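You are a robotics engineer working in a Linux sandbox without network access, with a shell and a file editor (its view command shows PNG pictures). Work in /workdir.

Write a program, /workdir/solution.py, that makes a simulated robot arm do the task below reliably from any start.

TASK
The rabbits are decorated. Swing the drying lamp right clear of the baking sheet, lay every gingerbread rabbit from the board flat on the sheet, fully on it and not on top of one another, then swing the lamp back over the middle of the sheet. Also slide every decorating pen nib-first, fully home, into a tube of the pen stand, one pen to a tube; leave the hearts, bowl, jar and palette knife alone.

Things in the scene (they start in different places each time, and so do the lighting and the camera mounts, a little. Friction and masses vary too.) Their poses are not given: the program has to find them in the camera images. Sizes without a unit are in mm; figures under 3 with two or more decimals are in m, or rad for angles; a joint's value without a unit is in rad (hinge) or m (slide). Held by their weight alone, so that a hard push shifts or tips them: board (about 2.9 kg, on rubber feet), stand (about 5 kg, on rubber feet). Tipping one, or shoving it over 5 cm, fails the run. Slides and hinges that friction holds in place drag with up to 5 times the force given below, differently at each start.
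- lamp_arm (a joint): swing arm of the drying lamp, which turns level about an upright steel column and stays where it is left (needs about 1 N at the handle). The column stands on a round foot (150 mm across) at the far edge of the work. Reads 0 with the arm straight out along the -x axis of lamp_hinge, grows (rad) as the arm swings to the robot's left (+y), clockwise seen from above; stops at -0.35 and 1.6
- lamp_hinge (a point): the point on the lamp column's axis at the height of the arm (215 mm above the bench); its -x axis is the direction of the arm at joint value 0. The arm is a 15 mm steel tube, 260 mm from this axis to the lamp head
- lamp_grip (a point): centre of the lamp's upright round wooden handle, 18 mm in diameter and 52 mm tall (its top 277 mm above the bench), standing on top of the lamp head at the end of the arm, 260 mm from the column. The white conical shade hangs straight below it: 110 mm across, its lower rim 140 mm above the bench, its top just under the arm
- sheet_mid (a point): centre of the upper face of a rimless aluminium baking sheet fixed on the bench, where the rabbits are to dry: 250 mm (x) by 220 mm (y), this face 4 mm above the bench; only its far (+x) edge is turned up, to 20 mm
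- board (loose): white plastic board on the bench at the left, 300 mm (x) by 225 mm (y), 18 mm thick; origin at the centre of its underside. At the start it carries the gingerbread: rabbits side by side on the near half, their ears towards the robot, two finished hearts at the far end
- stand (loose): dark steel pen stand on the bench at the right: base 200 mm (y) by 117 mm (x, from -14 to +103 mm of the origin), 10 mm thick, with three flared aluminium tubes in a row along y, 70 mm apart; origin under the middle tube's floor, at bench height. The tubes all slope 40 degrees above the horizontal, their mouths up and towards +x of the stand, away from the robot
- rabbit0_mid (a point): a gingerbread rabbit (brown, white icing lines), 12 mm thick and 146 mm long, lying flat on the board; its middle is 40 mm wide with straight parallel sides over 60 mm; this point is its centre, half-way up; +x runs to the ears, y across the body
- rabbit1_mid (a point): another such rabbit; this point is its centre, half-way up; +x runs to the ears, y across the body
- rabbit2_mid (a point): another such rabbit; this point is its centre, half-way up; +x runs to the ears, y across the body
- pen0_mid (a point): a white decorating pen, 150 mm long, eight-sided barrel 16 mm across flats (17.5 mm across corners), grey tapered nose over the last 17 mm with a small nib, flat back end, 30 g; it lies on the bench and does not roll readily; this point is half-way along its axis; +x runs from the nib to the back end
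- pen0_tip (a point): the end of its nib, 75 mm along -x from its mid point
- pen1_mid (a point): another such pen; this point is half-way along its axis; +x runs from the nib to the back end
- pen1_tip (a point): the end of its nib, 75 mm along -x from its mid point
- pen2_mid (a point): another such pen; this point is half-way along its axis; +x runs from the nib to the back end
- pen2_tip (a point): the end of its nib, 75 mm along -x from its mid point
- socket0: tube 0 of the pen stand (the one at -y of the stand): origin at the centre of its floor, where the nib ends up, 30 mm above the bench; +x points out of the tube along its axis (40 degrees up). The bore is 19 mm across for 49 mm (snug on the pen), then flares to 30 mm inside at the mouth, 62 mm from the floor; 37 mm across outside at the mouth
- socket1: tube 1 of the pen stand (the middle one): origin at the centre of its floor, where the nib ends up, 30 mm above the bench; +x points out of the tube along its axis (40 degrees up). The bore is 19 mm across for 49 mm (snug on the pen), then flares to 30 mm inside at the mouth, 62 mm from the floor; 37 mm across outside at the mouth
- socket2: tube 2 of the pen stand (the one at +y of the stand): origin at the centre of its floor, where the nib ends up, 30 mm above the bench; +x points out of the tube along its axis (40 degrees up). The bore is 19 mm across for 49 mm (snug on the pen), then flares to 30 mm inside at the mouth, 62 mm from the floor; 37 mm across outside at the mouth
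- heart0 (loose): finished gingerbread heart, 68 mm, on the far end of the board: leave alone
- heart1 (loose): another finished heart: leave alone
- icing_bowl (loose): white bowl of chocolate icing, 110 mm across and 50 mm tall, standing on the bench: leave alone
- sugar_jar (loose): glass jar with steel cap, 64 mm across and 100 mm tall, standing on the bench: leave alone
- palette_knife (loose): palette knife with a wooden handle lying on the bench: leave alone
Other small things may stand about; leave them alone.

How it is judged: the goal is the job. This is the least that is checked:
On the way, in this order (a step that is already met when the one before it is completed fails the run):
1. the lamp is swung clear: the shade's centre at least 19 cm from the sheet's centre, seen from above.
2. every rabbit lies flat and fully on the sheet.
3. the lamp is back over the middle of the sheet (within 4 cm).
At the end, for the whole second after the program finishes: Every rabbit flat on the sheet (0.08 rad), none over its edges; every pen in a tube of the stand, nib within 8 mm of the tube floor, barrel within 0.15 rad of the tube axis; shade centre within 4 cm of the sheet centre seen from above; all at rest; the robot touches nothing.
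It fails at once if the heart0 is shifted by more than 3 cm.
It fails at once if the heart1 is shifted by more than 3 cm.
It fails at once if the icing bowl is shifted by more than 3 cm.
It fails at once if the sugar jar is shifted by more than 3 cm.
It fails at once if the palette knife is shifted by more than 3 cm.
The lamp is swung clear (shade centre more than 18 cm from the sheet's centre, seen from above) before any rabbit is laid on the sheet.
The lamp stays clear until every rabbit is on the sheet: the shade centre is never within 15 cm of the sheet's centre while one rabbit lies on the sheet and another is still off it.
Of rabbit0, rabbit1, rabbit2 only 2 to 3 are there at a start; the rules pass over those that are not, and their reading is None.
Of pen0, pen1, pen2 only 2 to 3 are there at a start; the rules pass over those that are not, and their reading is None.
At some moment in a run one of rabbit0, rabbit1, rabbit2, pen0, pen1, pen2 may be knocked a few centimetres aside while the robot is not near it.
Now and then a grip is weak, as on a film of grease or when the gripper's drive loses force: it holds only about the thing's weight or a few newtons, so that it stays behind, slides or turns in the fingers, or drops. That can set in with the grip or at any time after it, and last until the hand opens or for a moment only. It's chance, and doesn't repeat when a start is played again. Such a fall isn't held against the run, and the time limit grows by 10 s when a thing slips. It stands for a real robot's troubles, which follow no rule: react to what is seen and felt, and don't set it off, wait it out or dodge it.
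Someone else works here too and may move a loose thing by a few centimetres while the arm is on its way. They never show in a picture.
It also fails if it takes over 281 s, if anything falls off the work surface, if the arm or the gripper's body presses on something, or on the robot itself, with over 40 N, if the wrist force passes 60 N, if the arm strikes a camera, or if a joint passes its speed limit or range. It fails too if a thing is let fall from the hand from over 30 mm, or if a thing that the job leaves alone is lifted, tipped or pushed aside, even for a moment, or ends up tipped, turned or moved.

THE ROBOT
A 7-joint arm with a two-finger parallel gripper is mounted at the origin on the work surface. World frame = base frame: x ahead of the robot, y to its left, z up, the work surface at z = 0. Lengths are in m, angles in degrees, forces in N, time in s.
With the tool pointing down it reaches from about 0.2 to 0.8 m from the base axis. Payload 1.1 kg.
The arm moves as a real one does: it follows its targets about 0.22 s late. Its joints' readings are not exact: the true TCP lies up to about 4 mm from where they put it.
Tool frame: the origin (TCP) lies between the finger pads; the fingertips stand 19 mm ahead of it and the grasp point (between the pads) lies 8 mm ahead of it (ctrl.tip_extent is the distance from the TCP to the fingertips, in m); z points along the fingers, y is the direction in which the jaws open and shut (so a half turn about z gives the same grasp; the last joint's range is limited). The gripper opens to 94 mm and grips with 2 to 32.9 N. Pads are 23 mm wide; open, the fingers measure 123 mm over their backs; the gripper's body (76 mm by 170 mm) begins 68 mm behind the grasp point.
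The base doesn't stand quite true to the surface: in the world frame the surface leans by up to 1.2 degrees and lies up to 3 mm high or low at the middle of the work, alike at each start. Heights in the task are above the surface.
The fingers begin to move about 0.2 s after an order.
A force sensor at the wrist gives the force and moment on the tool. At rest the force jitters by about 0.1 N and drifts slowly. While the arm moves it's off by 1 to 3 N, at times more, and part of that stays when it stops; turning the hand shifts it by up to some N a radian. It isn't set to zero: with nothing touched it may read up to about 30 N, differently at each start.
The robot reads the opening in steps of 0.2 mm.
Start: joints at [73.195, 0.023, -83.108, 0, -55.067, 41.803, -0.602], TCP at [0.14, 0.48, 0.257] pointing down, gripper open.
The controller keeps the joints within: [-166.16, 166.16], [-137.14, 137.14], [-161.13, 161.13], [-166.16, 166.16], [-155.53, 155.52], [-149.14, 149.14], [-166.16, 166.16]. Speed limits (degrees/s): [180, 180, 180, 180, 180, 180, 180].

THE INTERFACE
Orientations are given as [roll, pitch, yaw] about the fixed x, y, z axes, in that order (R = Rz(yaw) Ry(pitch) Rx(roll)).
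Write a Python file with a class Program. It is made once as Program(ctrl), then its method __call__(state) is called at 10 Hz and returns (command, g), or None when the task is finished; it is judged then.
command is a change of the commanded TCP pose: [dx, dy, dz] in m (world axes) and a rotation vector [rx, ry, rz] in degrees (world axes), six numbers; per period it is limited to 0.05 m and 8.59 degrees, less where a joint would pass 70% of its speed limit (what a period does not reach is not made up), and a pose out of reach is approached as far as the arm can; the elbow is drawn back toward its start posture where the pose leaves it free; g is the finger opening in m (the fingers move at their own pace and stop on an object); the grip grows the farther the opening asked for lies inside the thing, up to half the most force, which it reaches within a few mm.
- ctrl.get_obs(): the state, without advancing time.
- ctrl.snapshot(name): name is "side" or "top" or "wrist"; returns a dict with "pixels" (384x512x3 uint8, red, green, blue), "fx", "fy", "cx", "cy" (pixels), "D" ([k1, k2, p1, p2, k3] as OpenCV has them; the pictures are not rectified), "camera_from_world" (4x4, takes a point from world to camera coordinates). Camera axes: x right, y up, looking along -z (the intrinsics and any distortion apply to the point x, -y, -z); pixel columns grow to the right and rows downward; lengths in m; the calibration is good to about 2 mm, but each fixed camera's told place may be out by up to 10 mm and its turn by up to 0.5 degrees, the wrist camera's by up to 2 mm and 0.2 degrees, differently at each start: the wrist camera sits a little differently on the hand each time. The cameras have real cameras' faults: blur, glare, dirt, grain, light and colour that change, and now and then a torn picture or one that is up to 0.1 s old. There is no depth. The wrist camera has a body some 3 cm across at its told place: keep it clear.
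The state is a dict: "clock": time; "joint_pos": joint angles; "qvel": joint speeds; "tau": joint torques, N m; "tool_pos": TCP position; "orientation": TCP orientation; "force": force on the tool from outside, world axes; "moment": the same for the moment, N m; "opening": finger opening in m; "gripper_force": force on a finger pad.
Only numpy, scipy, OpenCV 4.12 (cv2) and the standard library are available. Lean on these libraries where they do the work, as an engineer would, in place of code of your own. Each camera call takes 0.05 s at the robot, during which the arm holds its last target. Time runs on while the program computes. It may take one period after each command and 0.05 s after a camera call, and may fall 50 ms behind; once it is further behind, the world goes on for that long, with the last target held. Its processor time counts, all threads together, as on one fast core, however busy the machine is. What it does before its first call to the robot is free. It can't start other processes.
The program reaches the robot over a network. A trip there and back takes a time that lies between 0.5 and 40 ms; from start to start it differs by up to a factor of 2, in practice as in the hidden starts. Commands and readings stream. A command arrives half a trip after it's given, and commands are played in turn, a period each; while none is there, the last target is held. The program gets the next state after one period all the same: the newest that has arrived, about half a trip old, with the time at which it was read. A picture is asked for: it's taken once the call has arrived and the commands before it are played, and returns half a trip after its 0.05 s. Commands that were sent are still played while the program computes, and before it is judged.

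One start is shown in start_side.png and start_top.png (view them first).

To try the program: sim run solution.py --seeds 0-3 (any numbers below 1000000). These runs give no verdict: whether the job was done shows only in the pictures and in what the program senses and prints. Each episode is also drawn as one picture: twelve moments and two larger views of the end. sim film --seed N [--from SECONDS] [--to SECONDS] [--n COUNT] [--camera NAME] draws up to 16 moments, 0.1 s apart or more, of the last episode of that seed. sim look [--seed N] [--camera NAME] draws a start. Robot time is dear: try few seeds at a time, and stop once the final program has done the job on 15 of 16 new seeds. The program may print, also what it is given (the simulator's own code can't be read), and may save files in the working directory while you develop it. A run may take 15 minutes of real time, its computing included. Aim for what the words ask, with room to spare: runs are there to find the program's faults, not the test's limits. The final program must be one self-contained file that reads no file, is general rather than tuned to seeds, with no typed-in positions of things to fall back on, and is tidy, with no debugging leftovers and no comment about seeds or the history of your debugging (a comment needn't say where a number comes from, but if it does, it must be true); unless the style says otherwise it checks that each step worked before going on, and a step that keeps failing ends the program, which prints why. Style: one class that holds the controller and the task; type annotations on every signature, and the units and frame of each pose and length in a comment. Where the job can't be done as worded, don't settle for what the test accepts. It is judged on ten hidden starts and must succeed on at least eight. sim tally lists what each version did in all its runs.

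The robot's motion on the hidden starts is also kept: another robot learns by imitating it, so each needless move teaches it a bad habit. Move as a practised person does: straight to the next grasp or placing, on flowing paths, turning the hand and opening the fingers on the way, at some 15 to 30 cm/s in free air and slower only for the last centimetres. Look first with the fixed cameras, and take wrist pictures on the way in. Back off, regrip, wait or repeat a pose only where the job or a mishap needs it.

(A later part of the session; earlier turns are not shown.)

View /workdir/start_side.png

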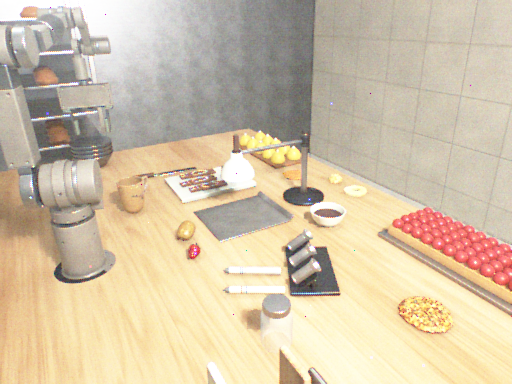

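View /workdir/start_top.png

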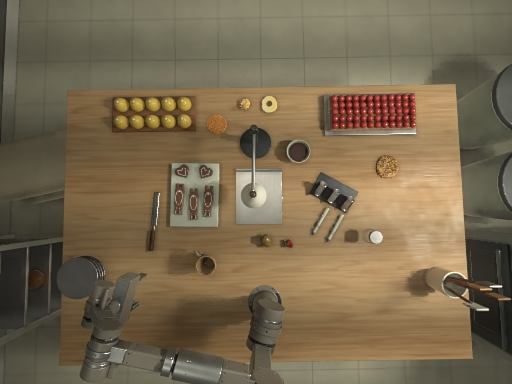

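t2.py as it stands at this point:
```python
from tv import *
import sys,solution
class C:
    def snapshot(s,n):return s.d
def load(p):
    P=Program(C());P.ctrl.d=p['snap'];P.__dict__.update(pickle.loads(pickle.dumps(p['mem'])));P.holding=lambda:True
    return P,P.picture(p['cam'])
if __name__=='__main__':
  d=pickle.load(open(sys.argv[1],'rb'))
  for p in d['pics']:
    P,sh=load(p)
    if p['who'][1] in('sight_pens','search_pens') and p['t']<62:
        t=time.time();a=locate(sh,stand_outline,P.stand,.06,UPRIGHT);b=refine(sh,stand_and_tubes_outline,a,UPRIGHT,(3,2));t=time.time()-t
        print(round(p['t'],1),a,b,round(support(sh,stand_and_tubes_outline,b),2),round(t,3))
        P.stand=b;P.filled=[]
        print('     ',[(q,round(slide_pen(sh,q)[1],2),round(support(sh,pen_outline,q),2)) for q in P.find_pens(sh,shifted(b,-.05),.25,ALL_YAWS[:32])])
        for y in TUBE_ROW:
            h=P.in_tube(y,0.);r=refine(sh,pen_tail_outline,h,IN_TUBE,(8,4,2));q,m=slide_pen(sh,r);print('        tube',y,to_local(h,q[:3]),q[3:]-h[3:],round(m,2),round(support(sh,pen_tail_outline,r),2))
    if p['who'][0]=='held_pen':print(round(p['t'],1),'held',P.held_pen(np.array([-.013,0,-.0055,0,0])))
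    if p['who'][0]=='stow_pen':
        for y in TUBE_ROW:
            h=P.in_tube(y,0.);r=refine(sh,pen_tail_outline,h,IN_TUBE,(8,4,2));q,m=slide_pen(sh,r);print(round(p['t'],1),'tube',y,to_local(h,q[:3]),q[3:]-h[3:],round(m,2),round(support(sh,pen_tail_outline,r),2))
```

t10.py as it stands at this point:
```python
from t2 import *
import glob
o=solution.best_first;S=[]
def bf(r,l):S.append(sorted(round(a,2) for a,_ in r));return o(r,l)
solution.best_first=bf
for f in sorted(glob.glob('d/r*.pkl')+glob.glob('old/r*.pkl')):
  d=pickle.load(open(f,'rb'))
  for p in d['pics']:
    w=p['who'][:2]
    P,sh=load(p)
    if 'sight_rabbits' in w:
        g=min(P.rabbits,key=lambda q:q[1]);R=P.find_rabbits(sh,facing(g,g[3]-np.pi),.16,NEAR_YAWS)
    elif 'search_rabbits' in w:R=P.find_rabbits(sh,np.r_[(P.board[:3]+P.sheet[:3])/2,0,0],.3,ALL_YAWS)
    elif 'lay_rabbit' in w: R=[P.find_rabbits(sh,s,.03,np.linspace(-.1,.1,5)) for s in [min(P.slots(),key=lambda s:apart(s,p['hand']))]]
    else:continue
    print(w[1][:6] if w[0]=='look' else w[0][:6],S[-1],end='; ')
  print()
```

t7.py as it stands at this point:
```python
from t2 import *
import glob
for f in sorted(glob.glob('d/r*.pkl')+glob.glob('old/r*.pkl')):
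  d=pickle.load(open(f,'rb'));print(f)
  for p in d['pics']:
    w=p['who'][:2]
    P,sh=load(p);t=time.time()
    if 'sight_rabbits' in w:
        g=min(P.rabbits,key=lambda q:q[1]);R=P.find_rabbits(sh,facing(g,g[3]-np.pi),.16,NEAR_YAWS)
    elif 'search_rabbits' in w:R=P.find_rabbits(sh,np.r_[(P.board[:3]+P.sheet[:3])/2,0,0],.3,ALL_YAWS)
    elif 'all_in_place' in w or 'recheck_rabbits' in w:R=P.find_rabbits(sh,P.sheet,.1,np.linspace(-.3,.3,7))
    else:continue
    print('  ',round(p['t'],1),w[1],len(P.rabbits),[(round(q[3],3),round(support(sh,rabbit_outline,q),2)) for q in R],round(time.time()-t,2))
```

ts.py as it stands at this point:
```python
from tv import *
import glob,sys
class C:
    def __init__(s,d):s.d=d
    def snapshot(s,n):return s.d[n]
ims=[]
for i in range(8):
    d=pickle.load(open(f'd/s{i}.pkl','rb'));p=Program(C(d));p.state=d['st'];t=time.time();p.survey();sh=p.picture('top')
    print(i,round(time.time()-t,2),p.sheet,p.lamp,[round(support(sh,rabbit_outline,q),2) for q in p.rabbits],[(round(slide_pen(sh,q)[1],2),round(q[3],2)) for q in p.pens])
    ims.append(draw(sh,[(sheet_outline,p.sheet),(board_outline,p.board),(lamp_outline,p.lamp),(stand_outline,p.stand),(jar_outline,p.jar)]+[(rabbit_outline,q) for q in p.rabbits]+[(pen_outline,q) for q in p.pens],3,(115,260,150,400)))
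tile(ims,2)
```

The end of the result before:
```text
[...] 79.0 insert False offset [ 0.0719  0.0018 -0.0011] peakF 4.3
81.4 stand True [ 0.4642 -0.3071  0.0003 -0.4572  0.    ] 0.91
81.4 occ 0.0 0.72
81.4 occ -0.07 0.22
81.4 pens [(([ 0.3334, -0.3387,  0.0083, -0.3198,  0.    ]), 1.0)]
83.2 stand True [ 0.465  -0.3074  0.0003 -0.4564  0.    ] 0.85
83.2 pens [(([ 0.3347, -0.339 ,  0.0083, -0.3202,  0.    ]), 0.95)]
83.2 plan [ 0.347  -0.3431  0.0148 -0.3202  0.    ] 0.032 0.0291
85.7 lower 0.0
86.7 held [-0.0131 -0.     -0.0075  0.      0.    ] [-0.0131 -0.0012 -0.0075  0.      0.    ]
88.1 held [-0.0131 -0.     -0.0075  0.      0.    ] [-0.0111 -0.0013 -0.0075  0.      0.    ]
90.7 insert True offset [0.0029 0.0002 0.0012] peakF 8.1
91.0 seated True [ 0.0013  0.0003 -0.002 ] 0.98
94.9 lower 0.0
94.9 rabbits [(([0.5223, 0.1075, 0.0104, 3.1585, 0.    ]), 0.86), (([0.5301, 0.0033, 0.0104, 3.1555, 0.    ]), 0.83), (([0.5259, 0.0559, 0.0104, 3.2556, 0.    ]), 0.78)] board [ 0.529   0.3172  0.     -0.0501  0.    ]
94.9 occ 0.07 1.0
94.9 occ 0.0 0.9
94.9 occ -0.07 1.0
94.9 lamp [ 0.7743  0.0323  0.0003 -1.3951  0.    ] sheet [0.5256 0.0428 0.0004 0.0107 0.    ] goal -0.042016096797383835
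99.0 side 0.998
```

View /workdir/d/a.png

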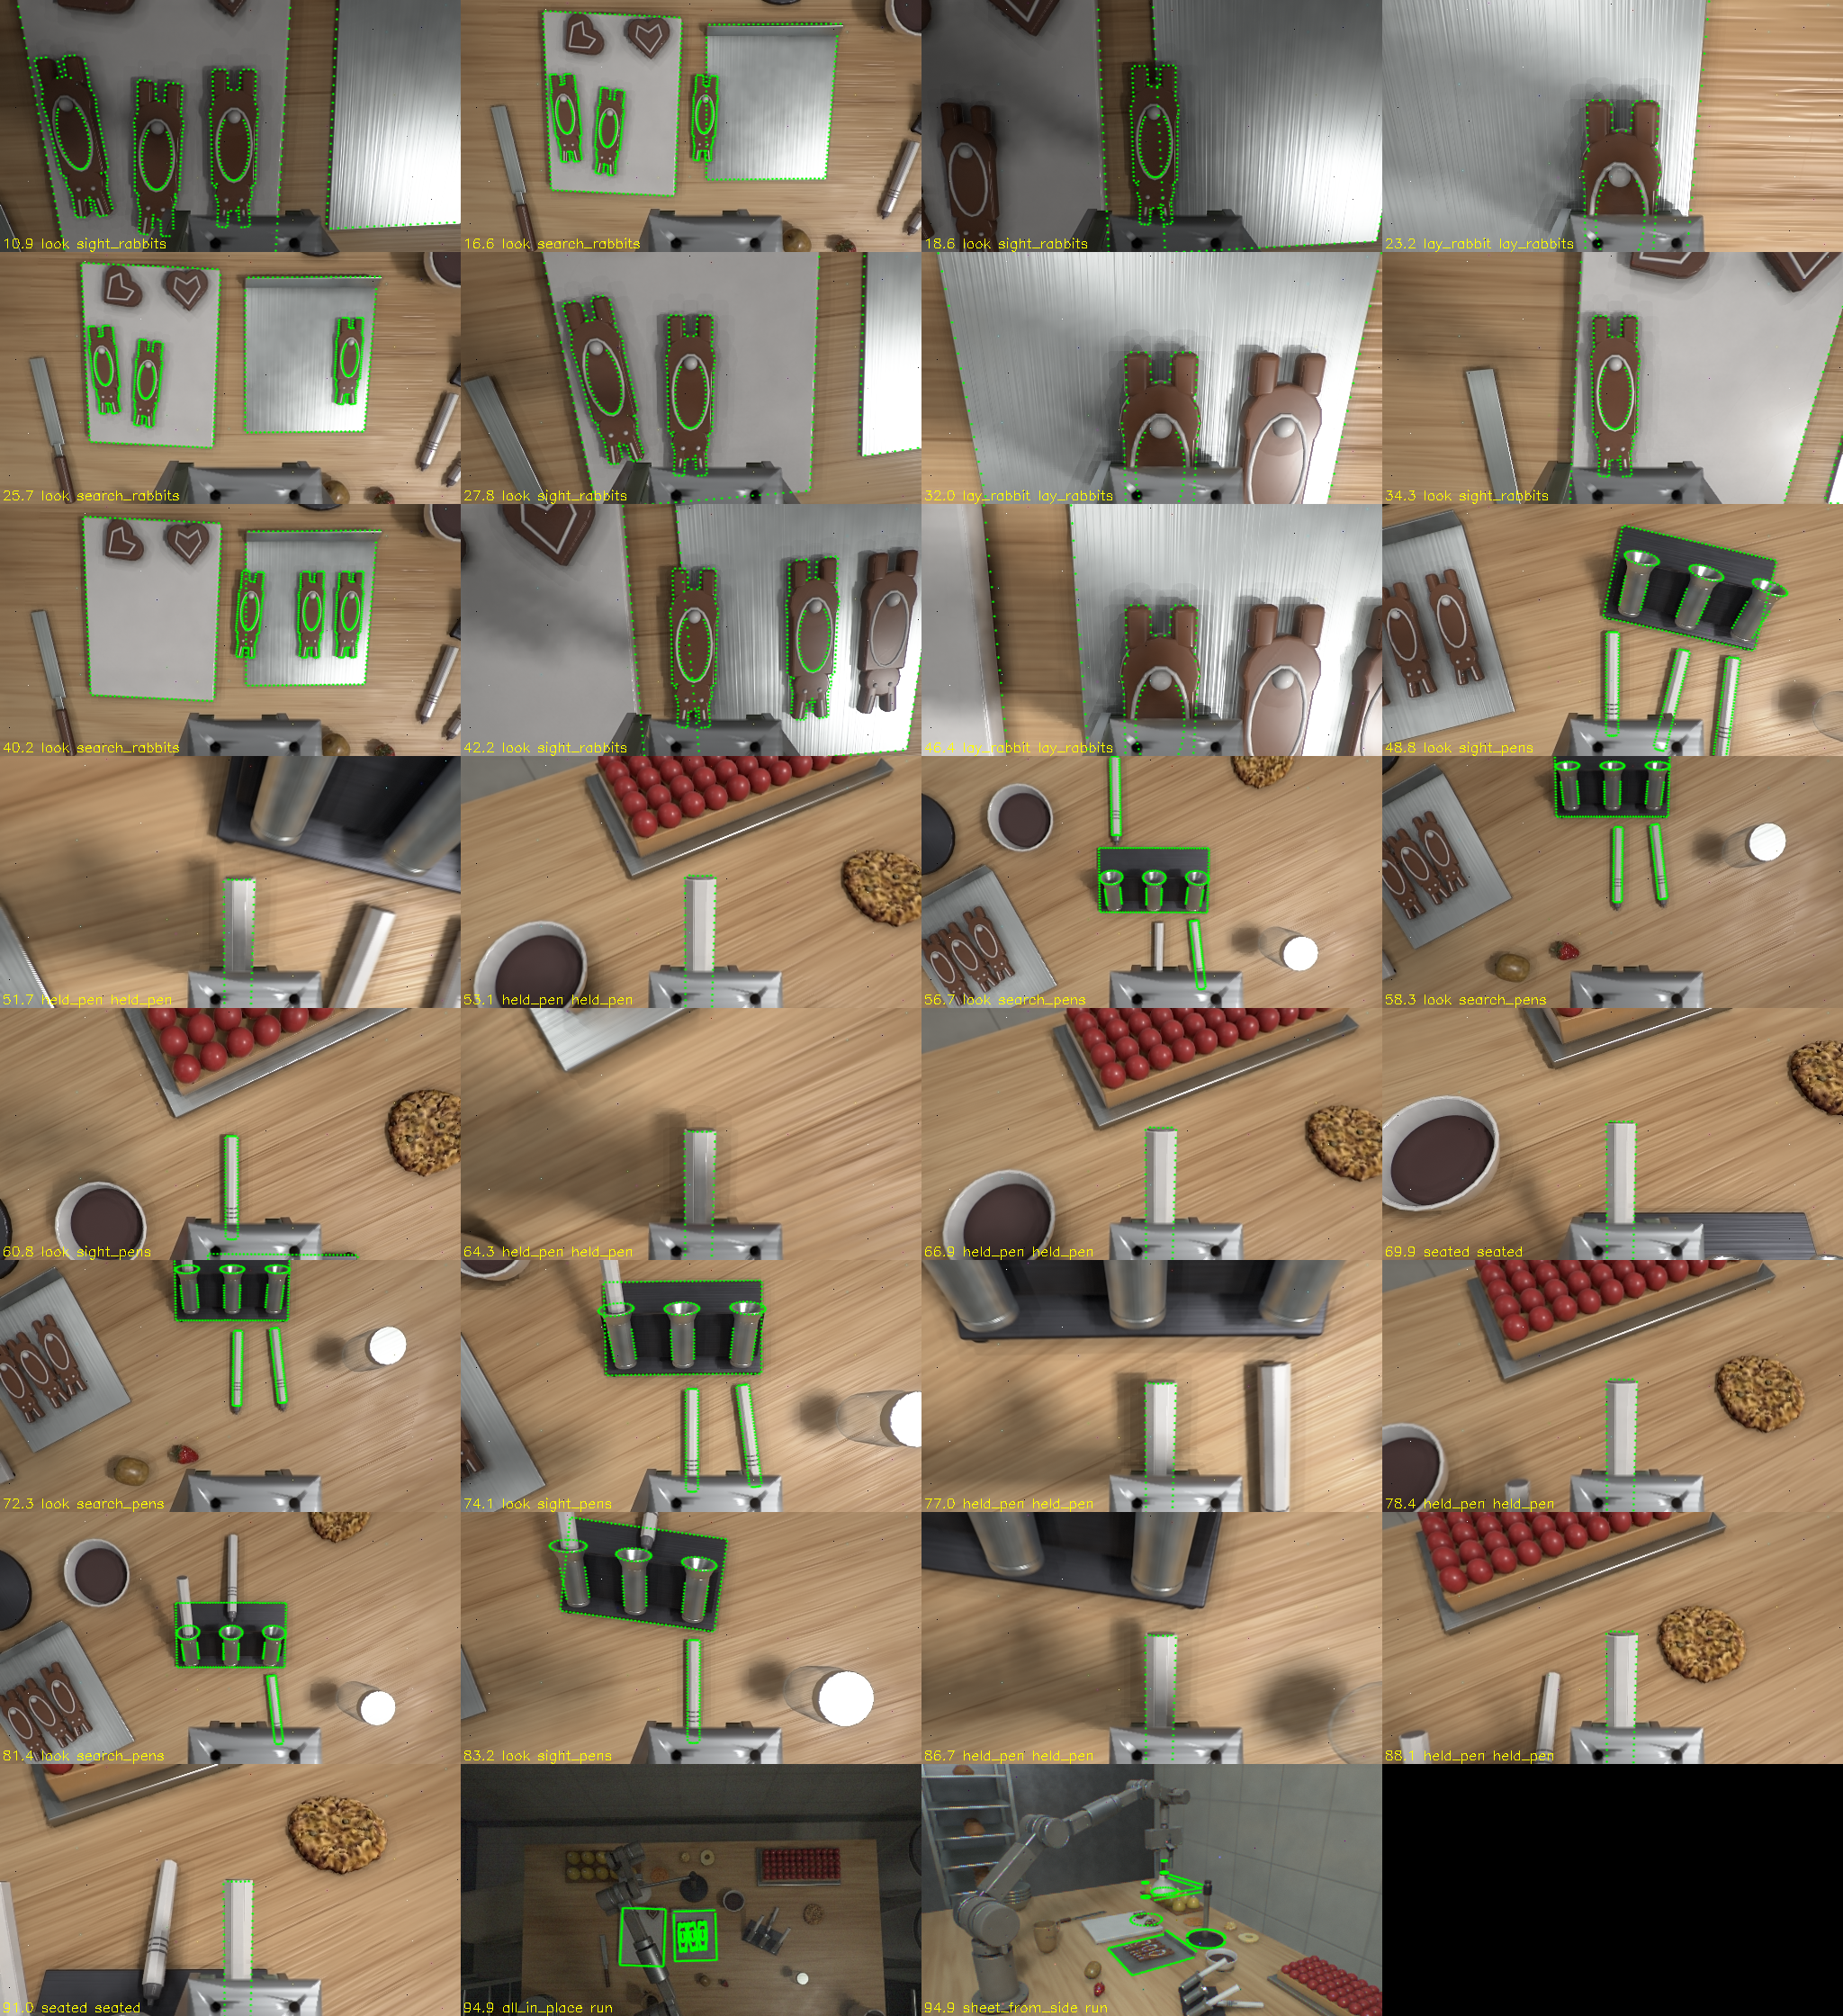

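```bash
cd /workdir && cat > t12.py <<'E'
from t2 import *
def get(f,t):
    d=pickle.load(open(f,'rb'));return load(min(d['pics'],key=lambda p:abs(p['t']-t)))
if __name__=='__main__':
  P,sh=get('d/r25116_23650.pkl',48.4)
  P.fix_stand(sh);g=max(P.pens,key=P.lane);c=np.r_[np.mean(P.pens,axis=0)[:2],g[2:]]
  for q in search(sh,pen_outline,np.r_[c[:2],.008],.15,c[3]+NEAR_YAWS,.003,14):
    r=facing(refine(sh,pen_outline,q,LEVEL,(4,2)),bearing(q));f,m=slide_pen(sh,r);print(q,f,round(m,2),round(support(sh,pen_outline,f),2))
  P,sh=get('d/r33774_23489.pkl',15.6)
  c=np.array([.485,.185,.006,0,0]);x,yy=np.meshgrid(np.arange(.12,-.12,-.0007),np.arange(.16,-.16,-.0007),indexing='ij')
  px=project(sh,np.dstack([x+c[0],yy+c[1],0*x+c[2]]));pl=sample(sh['log'],px)
  n=lambda a,k:np.dstack([np.clip((a-np.median(a))*k+128,0,255)]*3).astype(np.uint8)
  tile([sample(sh['pixels'],px)[...,::-1]]+[n(pl@w,250) for w in (BROWN,(.9,-.7,-.5),(1.3,-1.3,-.1),(1.2,-1.8,.3),(1.3,-2,.5))],3)
E
python3 t12.py
```

View /workdir/d/a.png

```text
[ 0.4213 -0.1982  0.008  -0.5209  0.    ] [ 0.3859 -0.1791  0.008  -0.4296  0.    ] 0.95 1.0
[ 0.3853 -0.1802  0.008  -0.4209  0.    ] [ 0.386  -0.1793  0.008  -0.4226  0.    ] 0.94 1.0
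[ 0.4543 -0.2162  0.008  -0.6209  0.    ] [ 0.4513 -0.2154  0.008  -0.606   0.    ] 0.63 0.61
[ 0.4393 -0.2072  0.008  -0.5209  0.    ] [ 0.3868 -0.1774  0.008  -0.5072  0.    ] 0.95 0.93
[ 0.3523 -0.2462  0.008  -0.6209  0.    ] [ 0.3513 -0.2432  0.008  -0.6659  0.    ] 0.98 1.0
[ 0.4033 -0.2822  0.008  -0.5209  0.    ] [ 0.3497 -0.2453  0.008  -0.6033  0.    ] 0.98 0.97
[ 0.3913 -0.2732  0.008  -0.5209  0.    ] [ 0.3502 -0.245   0.008  -0.6074  0.    ] 0.98 1.0
[ 0.3703 -0.2582  0.008  -0.7209  0.    ] [ 0.3511 -0.2431  0.008  -0.6643  0.    ] 0.98 1.0
[ 0.3073 -0.3092  0.008  -0.4209  0.    ] [ 0.3054 -0.3072  0.008  -0.3903  0.    ] 1.0 1.0
[ 0.3553 -0.3302  0.008  -0.4209  0.    ] [ 0.3054 -0.3066  0.008  -0.4103  0.    ] 1.0 1.0
[ 0.4363 -0.3002  0.008  -0.4209  0.    ] [ 0.4362 -0.2985  0.008  -0.4038  0.    ] 0.31 0.54
[ 0.3793 -0.3512  0.008  -0.7209  0.    ] [ 0.3753 -0.3482  0.008  -0.6951  0.    ] 0.33 0.5
[ 0.4183 -0.3062  0.008  -0.9209  0.    ] [ 0.4085 -0.2956  0.008  -0.8683  0.    ] 0.17 0.51
[ 0.3973 -0.3602  0.008  -0.7209  0.    ] [ 0.3975 -0.3612  0.008  -0.7168  0.    ] 0.26 0.36
```

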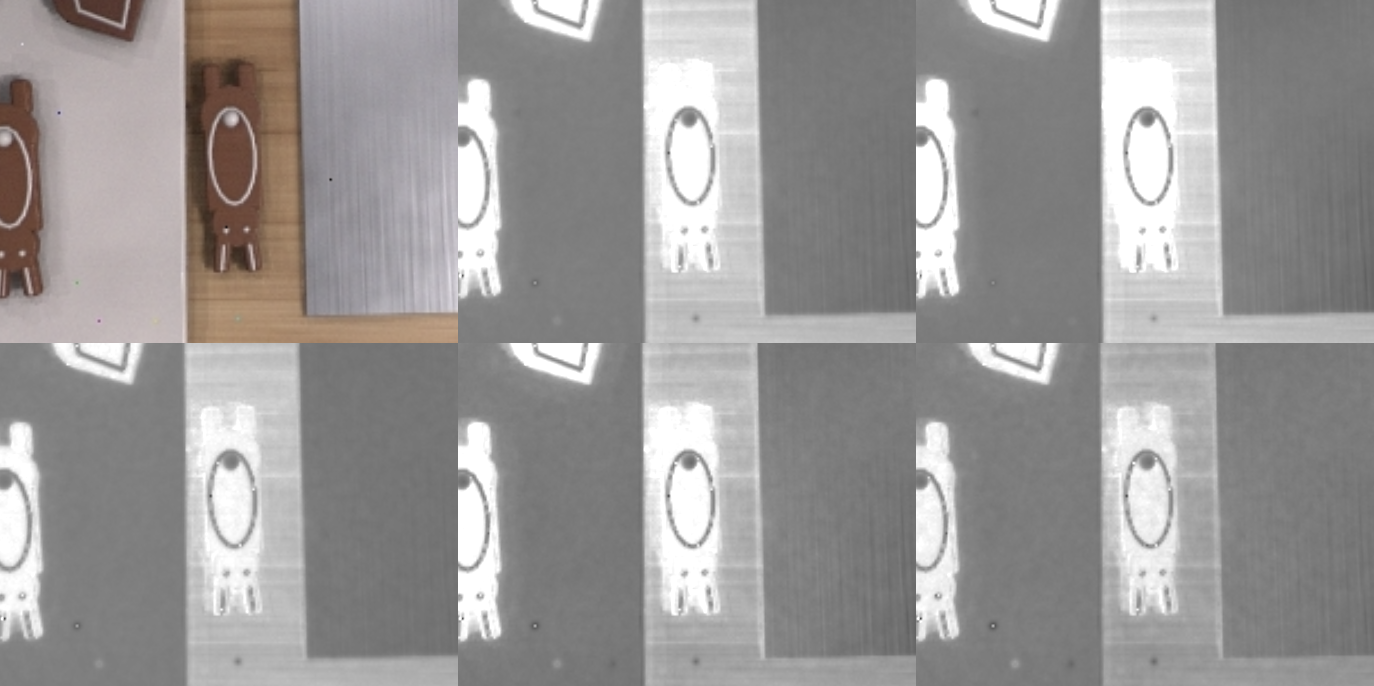

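```bash
cd /workdir && cat > t13.py <<'E'
from t12 import *
for w in ((1.15,-1.05,-.3),(1.2,-1.6,.1),(1.6,-2,.2),(1.8,-2.1,0)):
  solution.BROWN=w;print(w)
  for t in (15.6,17.6,33):
    P,sh=get('d/r33774_23489.pkl',t)
    c=np.r_[(P.board[:2]+P.sheet[:2])/2,.006]
    R=search(sh,rabbit_outline,c,.3,ALL_YAWS,.003,30);S=separate(R,.04)
    k=[i for i,q in enumerate(R) if apart(q,np.array([.485,.185]))<.02];k2=[i for i,q in enumerate(S) if apart(q,np.array([.485,.185]))<.02]
    q=search(sh,rabbit_outline,np.array([.485,.185,.005]),.02,np.pi+np.linspace(-.2,.2,9),.002)[0];q=refine(sh,rabbit_outline,q,LEVEL,(3,2))
    print(t,k,k2,[R[i] for i in k],q,round(support(sh,rabbit_outline,q),2))
E
python3 t13.py
```

```text
(1.15, -1.05, -0.3)
15.6 [2, 29] [2] [array([ 0.4882,  0.1851,  0.006 , -3.1416,  0.    ]), array([0.4672, 0.1761, 0.006 , 2.7584, 0.    ])] [0.4888 0.1839 0.005  3.1309 0.    ] 0.67
17.6 [11] [] [array([0.4958, 0.1968, 0.006 , 2.9584, 0.    ])] [0.465  0.1906 0.005  3.0969 0.    ] 0.26
33 [2] [2] [array([ 0.4898,  0.1845,  0.006 , -3.1416,  0.    ])] [0.4885 0.1826 0.005  3.181  0.    ] 0.74
(1.2, -1.6, 0.1)
15.6 [2] [2] [array([ 0.4912,  0.1851,  0.006 , -3.1416,  0.    ])] [0.4889 0.1832 0.005  3.1594 0.    ] 0.78
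17.6 [11] [] [array([0.4958, 0.1968, 0.006 , 2.9584, 0.    ])] [0.4909 0.1815 0.005  3.1317 0.    ] 0.38
33 [2, 21] [2] [array([ 0.4898,  0.1845,  0.006 , -3.1416,  0.    ]), array([0.4688, 0.1755, 0.006 , 2.7584, 0.    ])] [0.4884 0.1826 0.005  3.1817 0.    ] 0.79
(1.6, -2, 0.2)
15.6 [2] [2] [array([ 0.4882,  0.1851,  0.006 , -3.1416,  0.    ])] [0.4887 0.1826 0.005  3.1844 0.    ] 0.87
17.6 [9, 11] [] [array([0.4868, 0.1968, 0.006 , 2.9584, 0.    ]), array([ 0.4898,  0.1848,  0.006 , -3.1416,  0.    ])] [0.4889 0.1816 0.005  3.1535 0.    ] 0.43
33 [2] [2] [array([ 0.4898,  0.1845,  0.006 , -3.1416,  0.    ])] [0.4884 0.1826 0.005  3.1865 0.    ] 0.86
(1.8, -2.1, 0)
15.6 [2, 8] [2] [array([ 0.4882,  0.1851,  0.006 , -3.1416,  0.    ]), array([0.4672, 0.1911, 0.006 , 3.0584, 0.    ])] [0.4888 0.1832 0.005  3.167  0.    ] 0.85
17.6 [10] [] [array([0.4958, 0.1968, 0.006 , 2.9584, 0.    ])] [0.4908 0.1815 0.005  3.1314 0.    ] 0.43
33 [2, 7] [2] [array([ 0.4898,  0.1845,  0.006 , -3.1416,  0.    ]), array([0.4658, 0.1905, 0.006 , 3.0584, 0.    ])] [0.4883 0.1826 0.005  3.1864 0.    ] 0.88
```

```bash
cd /workdir && mkdir -p old2 && for w in '1.15, -1.05, -0.3' '1.5, -1.8, 0.1'; do sed -i "s/^BROWN = .*/BROWN = ($w)/" solution.py; echo == $w; python3 t10.py > d/o1; grep -o 'search[^;]*' d/o1 | tr '\n' ' '; echo; grep -o '0\.[4-7][0-9]*' d/o1 | sort | tr '\n' ' '; echo; python3 t7.py | sed 's/np.float64//g' | grep -E 'run' | tr -d '()' | cut -c1-70; python3 ts.py | sed 's/np.float64//g' | cut -d']' -f3; done
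```

```text
== 1.15, -1.05, -0.3
search [0.34, 0.74, 0.78, 0.98] search [0.35, 0.75, 0.8, 0.98] search [0.35, 0.74, 0.82, 0.98] search [0.35, 0.75, 0.81, 0.98] search [0.35, 0.75, 0.8, 0.97] search [0.36, 0.73, 0.81, 0.97] search [0.35, 0.74, 0.82, 0.98] search [0.33, 0.74, 0.88, 0.98] search [0.4, 0.95, 0.97, 0.99] search [0.39, 0.95, 0.97, 0.97] search [0.46, 0.8, 0.96, 0.97] search [0.48, 0.97, 0.99] search [0.44, 0.93, 0.97] search [0.42, 0.93, 0.96] search [0.36, 0.45, 0.93, 0.97] search [0.46, 0.92, 0.97] search [0.43, 0.92, 0.97] search [0.38, 0.44, 0.93, 0.97] search [0.36, 0.45, 0.93, 0.96] search [0.45, 0.93, 0.97] search [0.36, 0.44, 0.93, 0.97] search [0.31, 0.74, 0.97, 0.98] search [0.22, 0.97, 0.97, 0.98] search [0.28, 0.81, 0.98, 0.99] search [0.2, 0.89, 0.93, 0.96] 
0.4 0.42 0.42 0.43 0.44 0.44 0.44 0.44 0.45 0.45 0.45 0.46 0.46 0.48 0.73 0.74 0.74 0.74 0.74 0.74 0.75 0.75 0.75 0.78 0.78 
   46.9 run 0 [3.31, 0.92, 3.122, 0.91] 0.07
   46.9 run 0 [3.12, 0.91, 3.238, 0.69] 0.1
   53.8 run 0 [3.143, 0.92, 3.108, 0.86, 3.014, 0.61] 0.13
   53.8 run 0 [3.148, 0.89, 3.11, 0.89, 3.009, 0.59] 0.12
   50.1 run 0 [3.117, 0.96, 3.1, 0.92, 2.982, 0.6] 0.09
   50.1 run 0 [3.126, 0.91, 3.096, 0.87, 3.016, 0.6] 0.12
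   52.7 run 0 [3.142, 0.91, 3.122, 0.9] 0.11
   66.4 run 0 [3.101, 0.91, 3.125, 0.91, 3.123, 0.83] 0.13
   91.2 run 0 [3.137, 0.93, 3.141, 0.9, 3.154, 0.9] 0.1
   60.4 run 0 [3.128, 0.86, 3.127, 0.84, 3.133, 0.8] 0.12
   94.9 run 0 [3.159, 0.86, 3.155, 0.83, 3.256, 0.78] 0.12
   59.3 run 0 [3.111, 0.91, 3.117, 0.91, 3.11, 0.9] 0.11
   59.8 run 0 [3.1, 0.91, 3.071, 0.89, 3.077, 0.88] 0.11
   64.1 run 0 [3.064, 0.91, 3.061, 0.91, 3.066, 0.9] 0.12
   56.7 run 0 [3.204, 0.91, 3.195, 0.91, 3.201, 0.91] 0.13
   56.3 run 0 [3.15, 0.91, 3.149, 0.9, 3.139, 0.89] 0.09
   59.8 run 0 [3.037, 0.93, 3.02, 0.91, 3.065, 0.9] 0.1
   67.3 run 0 [3.108, 0.87, 3.099, 0.77] 0.12
 [0.88, 0.85, 0.67
 [0.95, 0.95, 0.93
 [0.91, 0.9, 0.87
 [0.94, 0.94
 [0.94, 0.92, 0.91
 [0.91, 0.91, 0.9
 [0.95, 0.93
 [0.91, 0.9, 0.9
== 1.5, -1.8, 0.1
search [0.35, 0.75, 0.78, 0.98] search [0.36, 0.76, 0.84, 0.98] search [0.37, 0.75, 0.86, 0.98] search [0.37, 0.76, 0.85, 0.98] search [0.37, 0.75, 0.84, 0.97] search [0.36, 0.74, 0.84, 0.98] search [0.37, 0.75, 0.85, 0.98] search [0.33, 0.75, 0.9, 0.98] search [0.39, 0.95, 0.97, 0.99] search [0.38, 0.94, 0.97, 0.98] search [0.41, 0.9, 0.96, 0.98] search [0.84, 0.97, 0.99] search [0.85, 0.95, 0.97] search [0.84, 0.94, 0.96] search [0.37, 0.84, 0.95, 0.97] search [0.82, 0.94, 0.98] search [0.32, 0.84, 0.94, 0.98] search [0.83, 0.94, 0.98] search [0.39, 0.85, 0.94, 0.97] search [0.87, 0.95, 0.97] search [0.38, 0.85, 0.94, 0.97] search [0.26, 0.83, 0.97, 0.98] search [0.22, 0.97, 0.97, 0.98] search [0.3, 0.88, 0.98, 0.99] search [0.21, 0.91, 0.94, 0.97] 
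0.41 0.41 0.43 0.74 0.75 0.75 0.75 0.75 0.75 0.76 0.76 0.78 0.79 
   46.9 run 0 [3.309, 0.93, 3.118, 0.9] 0.06
   46.9 run 0 [3.117, 0.92, 3.243, 0.7] 0.09
   53.8 run 0 [3.145, 0.92, 3.106, 0.85, 3.022, 0.62] 0.12
   53.8 run 0 [3.115, 0.92, 3.15, 0.9, 3.135, 0.84] 0.09
   50.1 run 0 [3.12, 0.96, 3.101, 0.94, 3.399, 0.74] 0.11
   50.1 run 0 [3.127, 0.91, 3.1, 0.89, 3.032, 0.61] 0.14
   52.7 run 0 [3.143, 0.91, 3.122, 0.9] 0.1
   66.4 run 0 [3.129, 0.91, 3.099, 0.9, 3.13, 0.84] 0.11
   91.2 run 0 [3.137, 0.93, 3.141, 0.91, 3.152, 0.9] 0.1
   60.4 run 0 [3.138, 0.86, 3.123, 0.85, 3.135, 0.84] 0.12
   94.9 run 0 [3.153, 0.89, 3.152, 0.84, 3.264, 0.79] 0.13
   59.3 run 0 [3.118, 0.91, 3.112, 0.91, 3.109, 0.9] 0.11
   59.8 run 0 [3.099, 0.91, 3.072, 0.9, 3.076, 0.89] 0.09
   64.1 run 0 [3.064, 0.91, 3.062, 0.91, 3.068, 0.91] 0.12
   56.7 run 0 [3.196, 0.92, 3.205, 0.92, 3.201, 0.92] 0.14
   56.3 run 0 [3.149, 0.9, 3.147, 0.9, 3.138, 0.89] 0.09
   59.8 run 0 [3.041, 0.92, 3.105, 0.91, 3.061, 0.9] 0.1
   67.3 run 0 [3.109, 0.88, 3.098, 0.79, 3.088, 0.59] 0.14
 [0.9, 0.86, 0.72
 [0.97, 0.95, 0.93
 [0.91, 0.91, 0.86
 [0.94, 0.94
 [0.93, 0.92, 0.91
 [0.92, 0.92, 0.91
 [0.96, 0.94
 [0.91, 0.91, 0.91
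```

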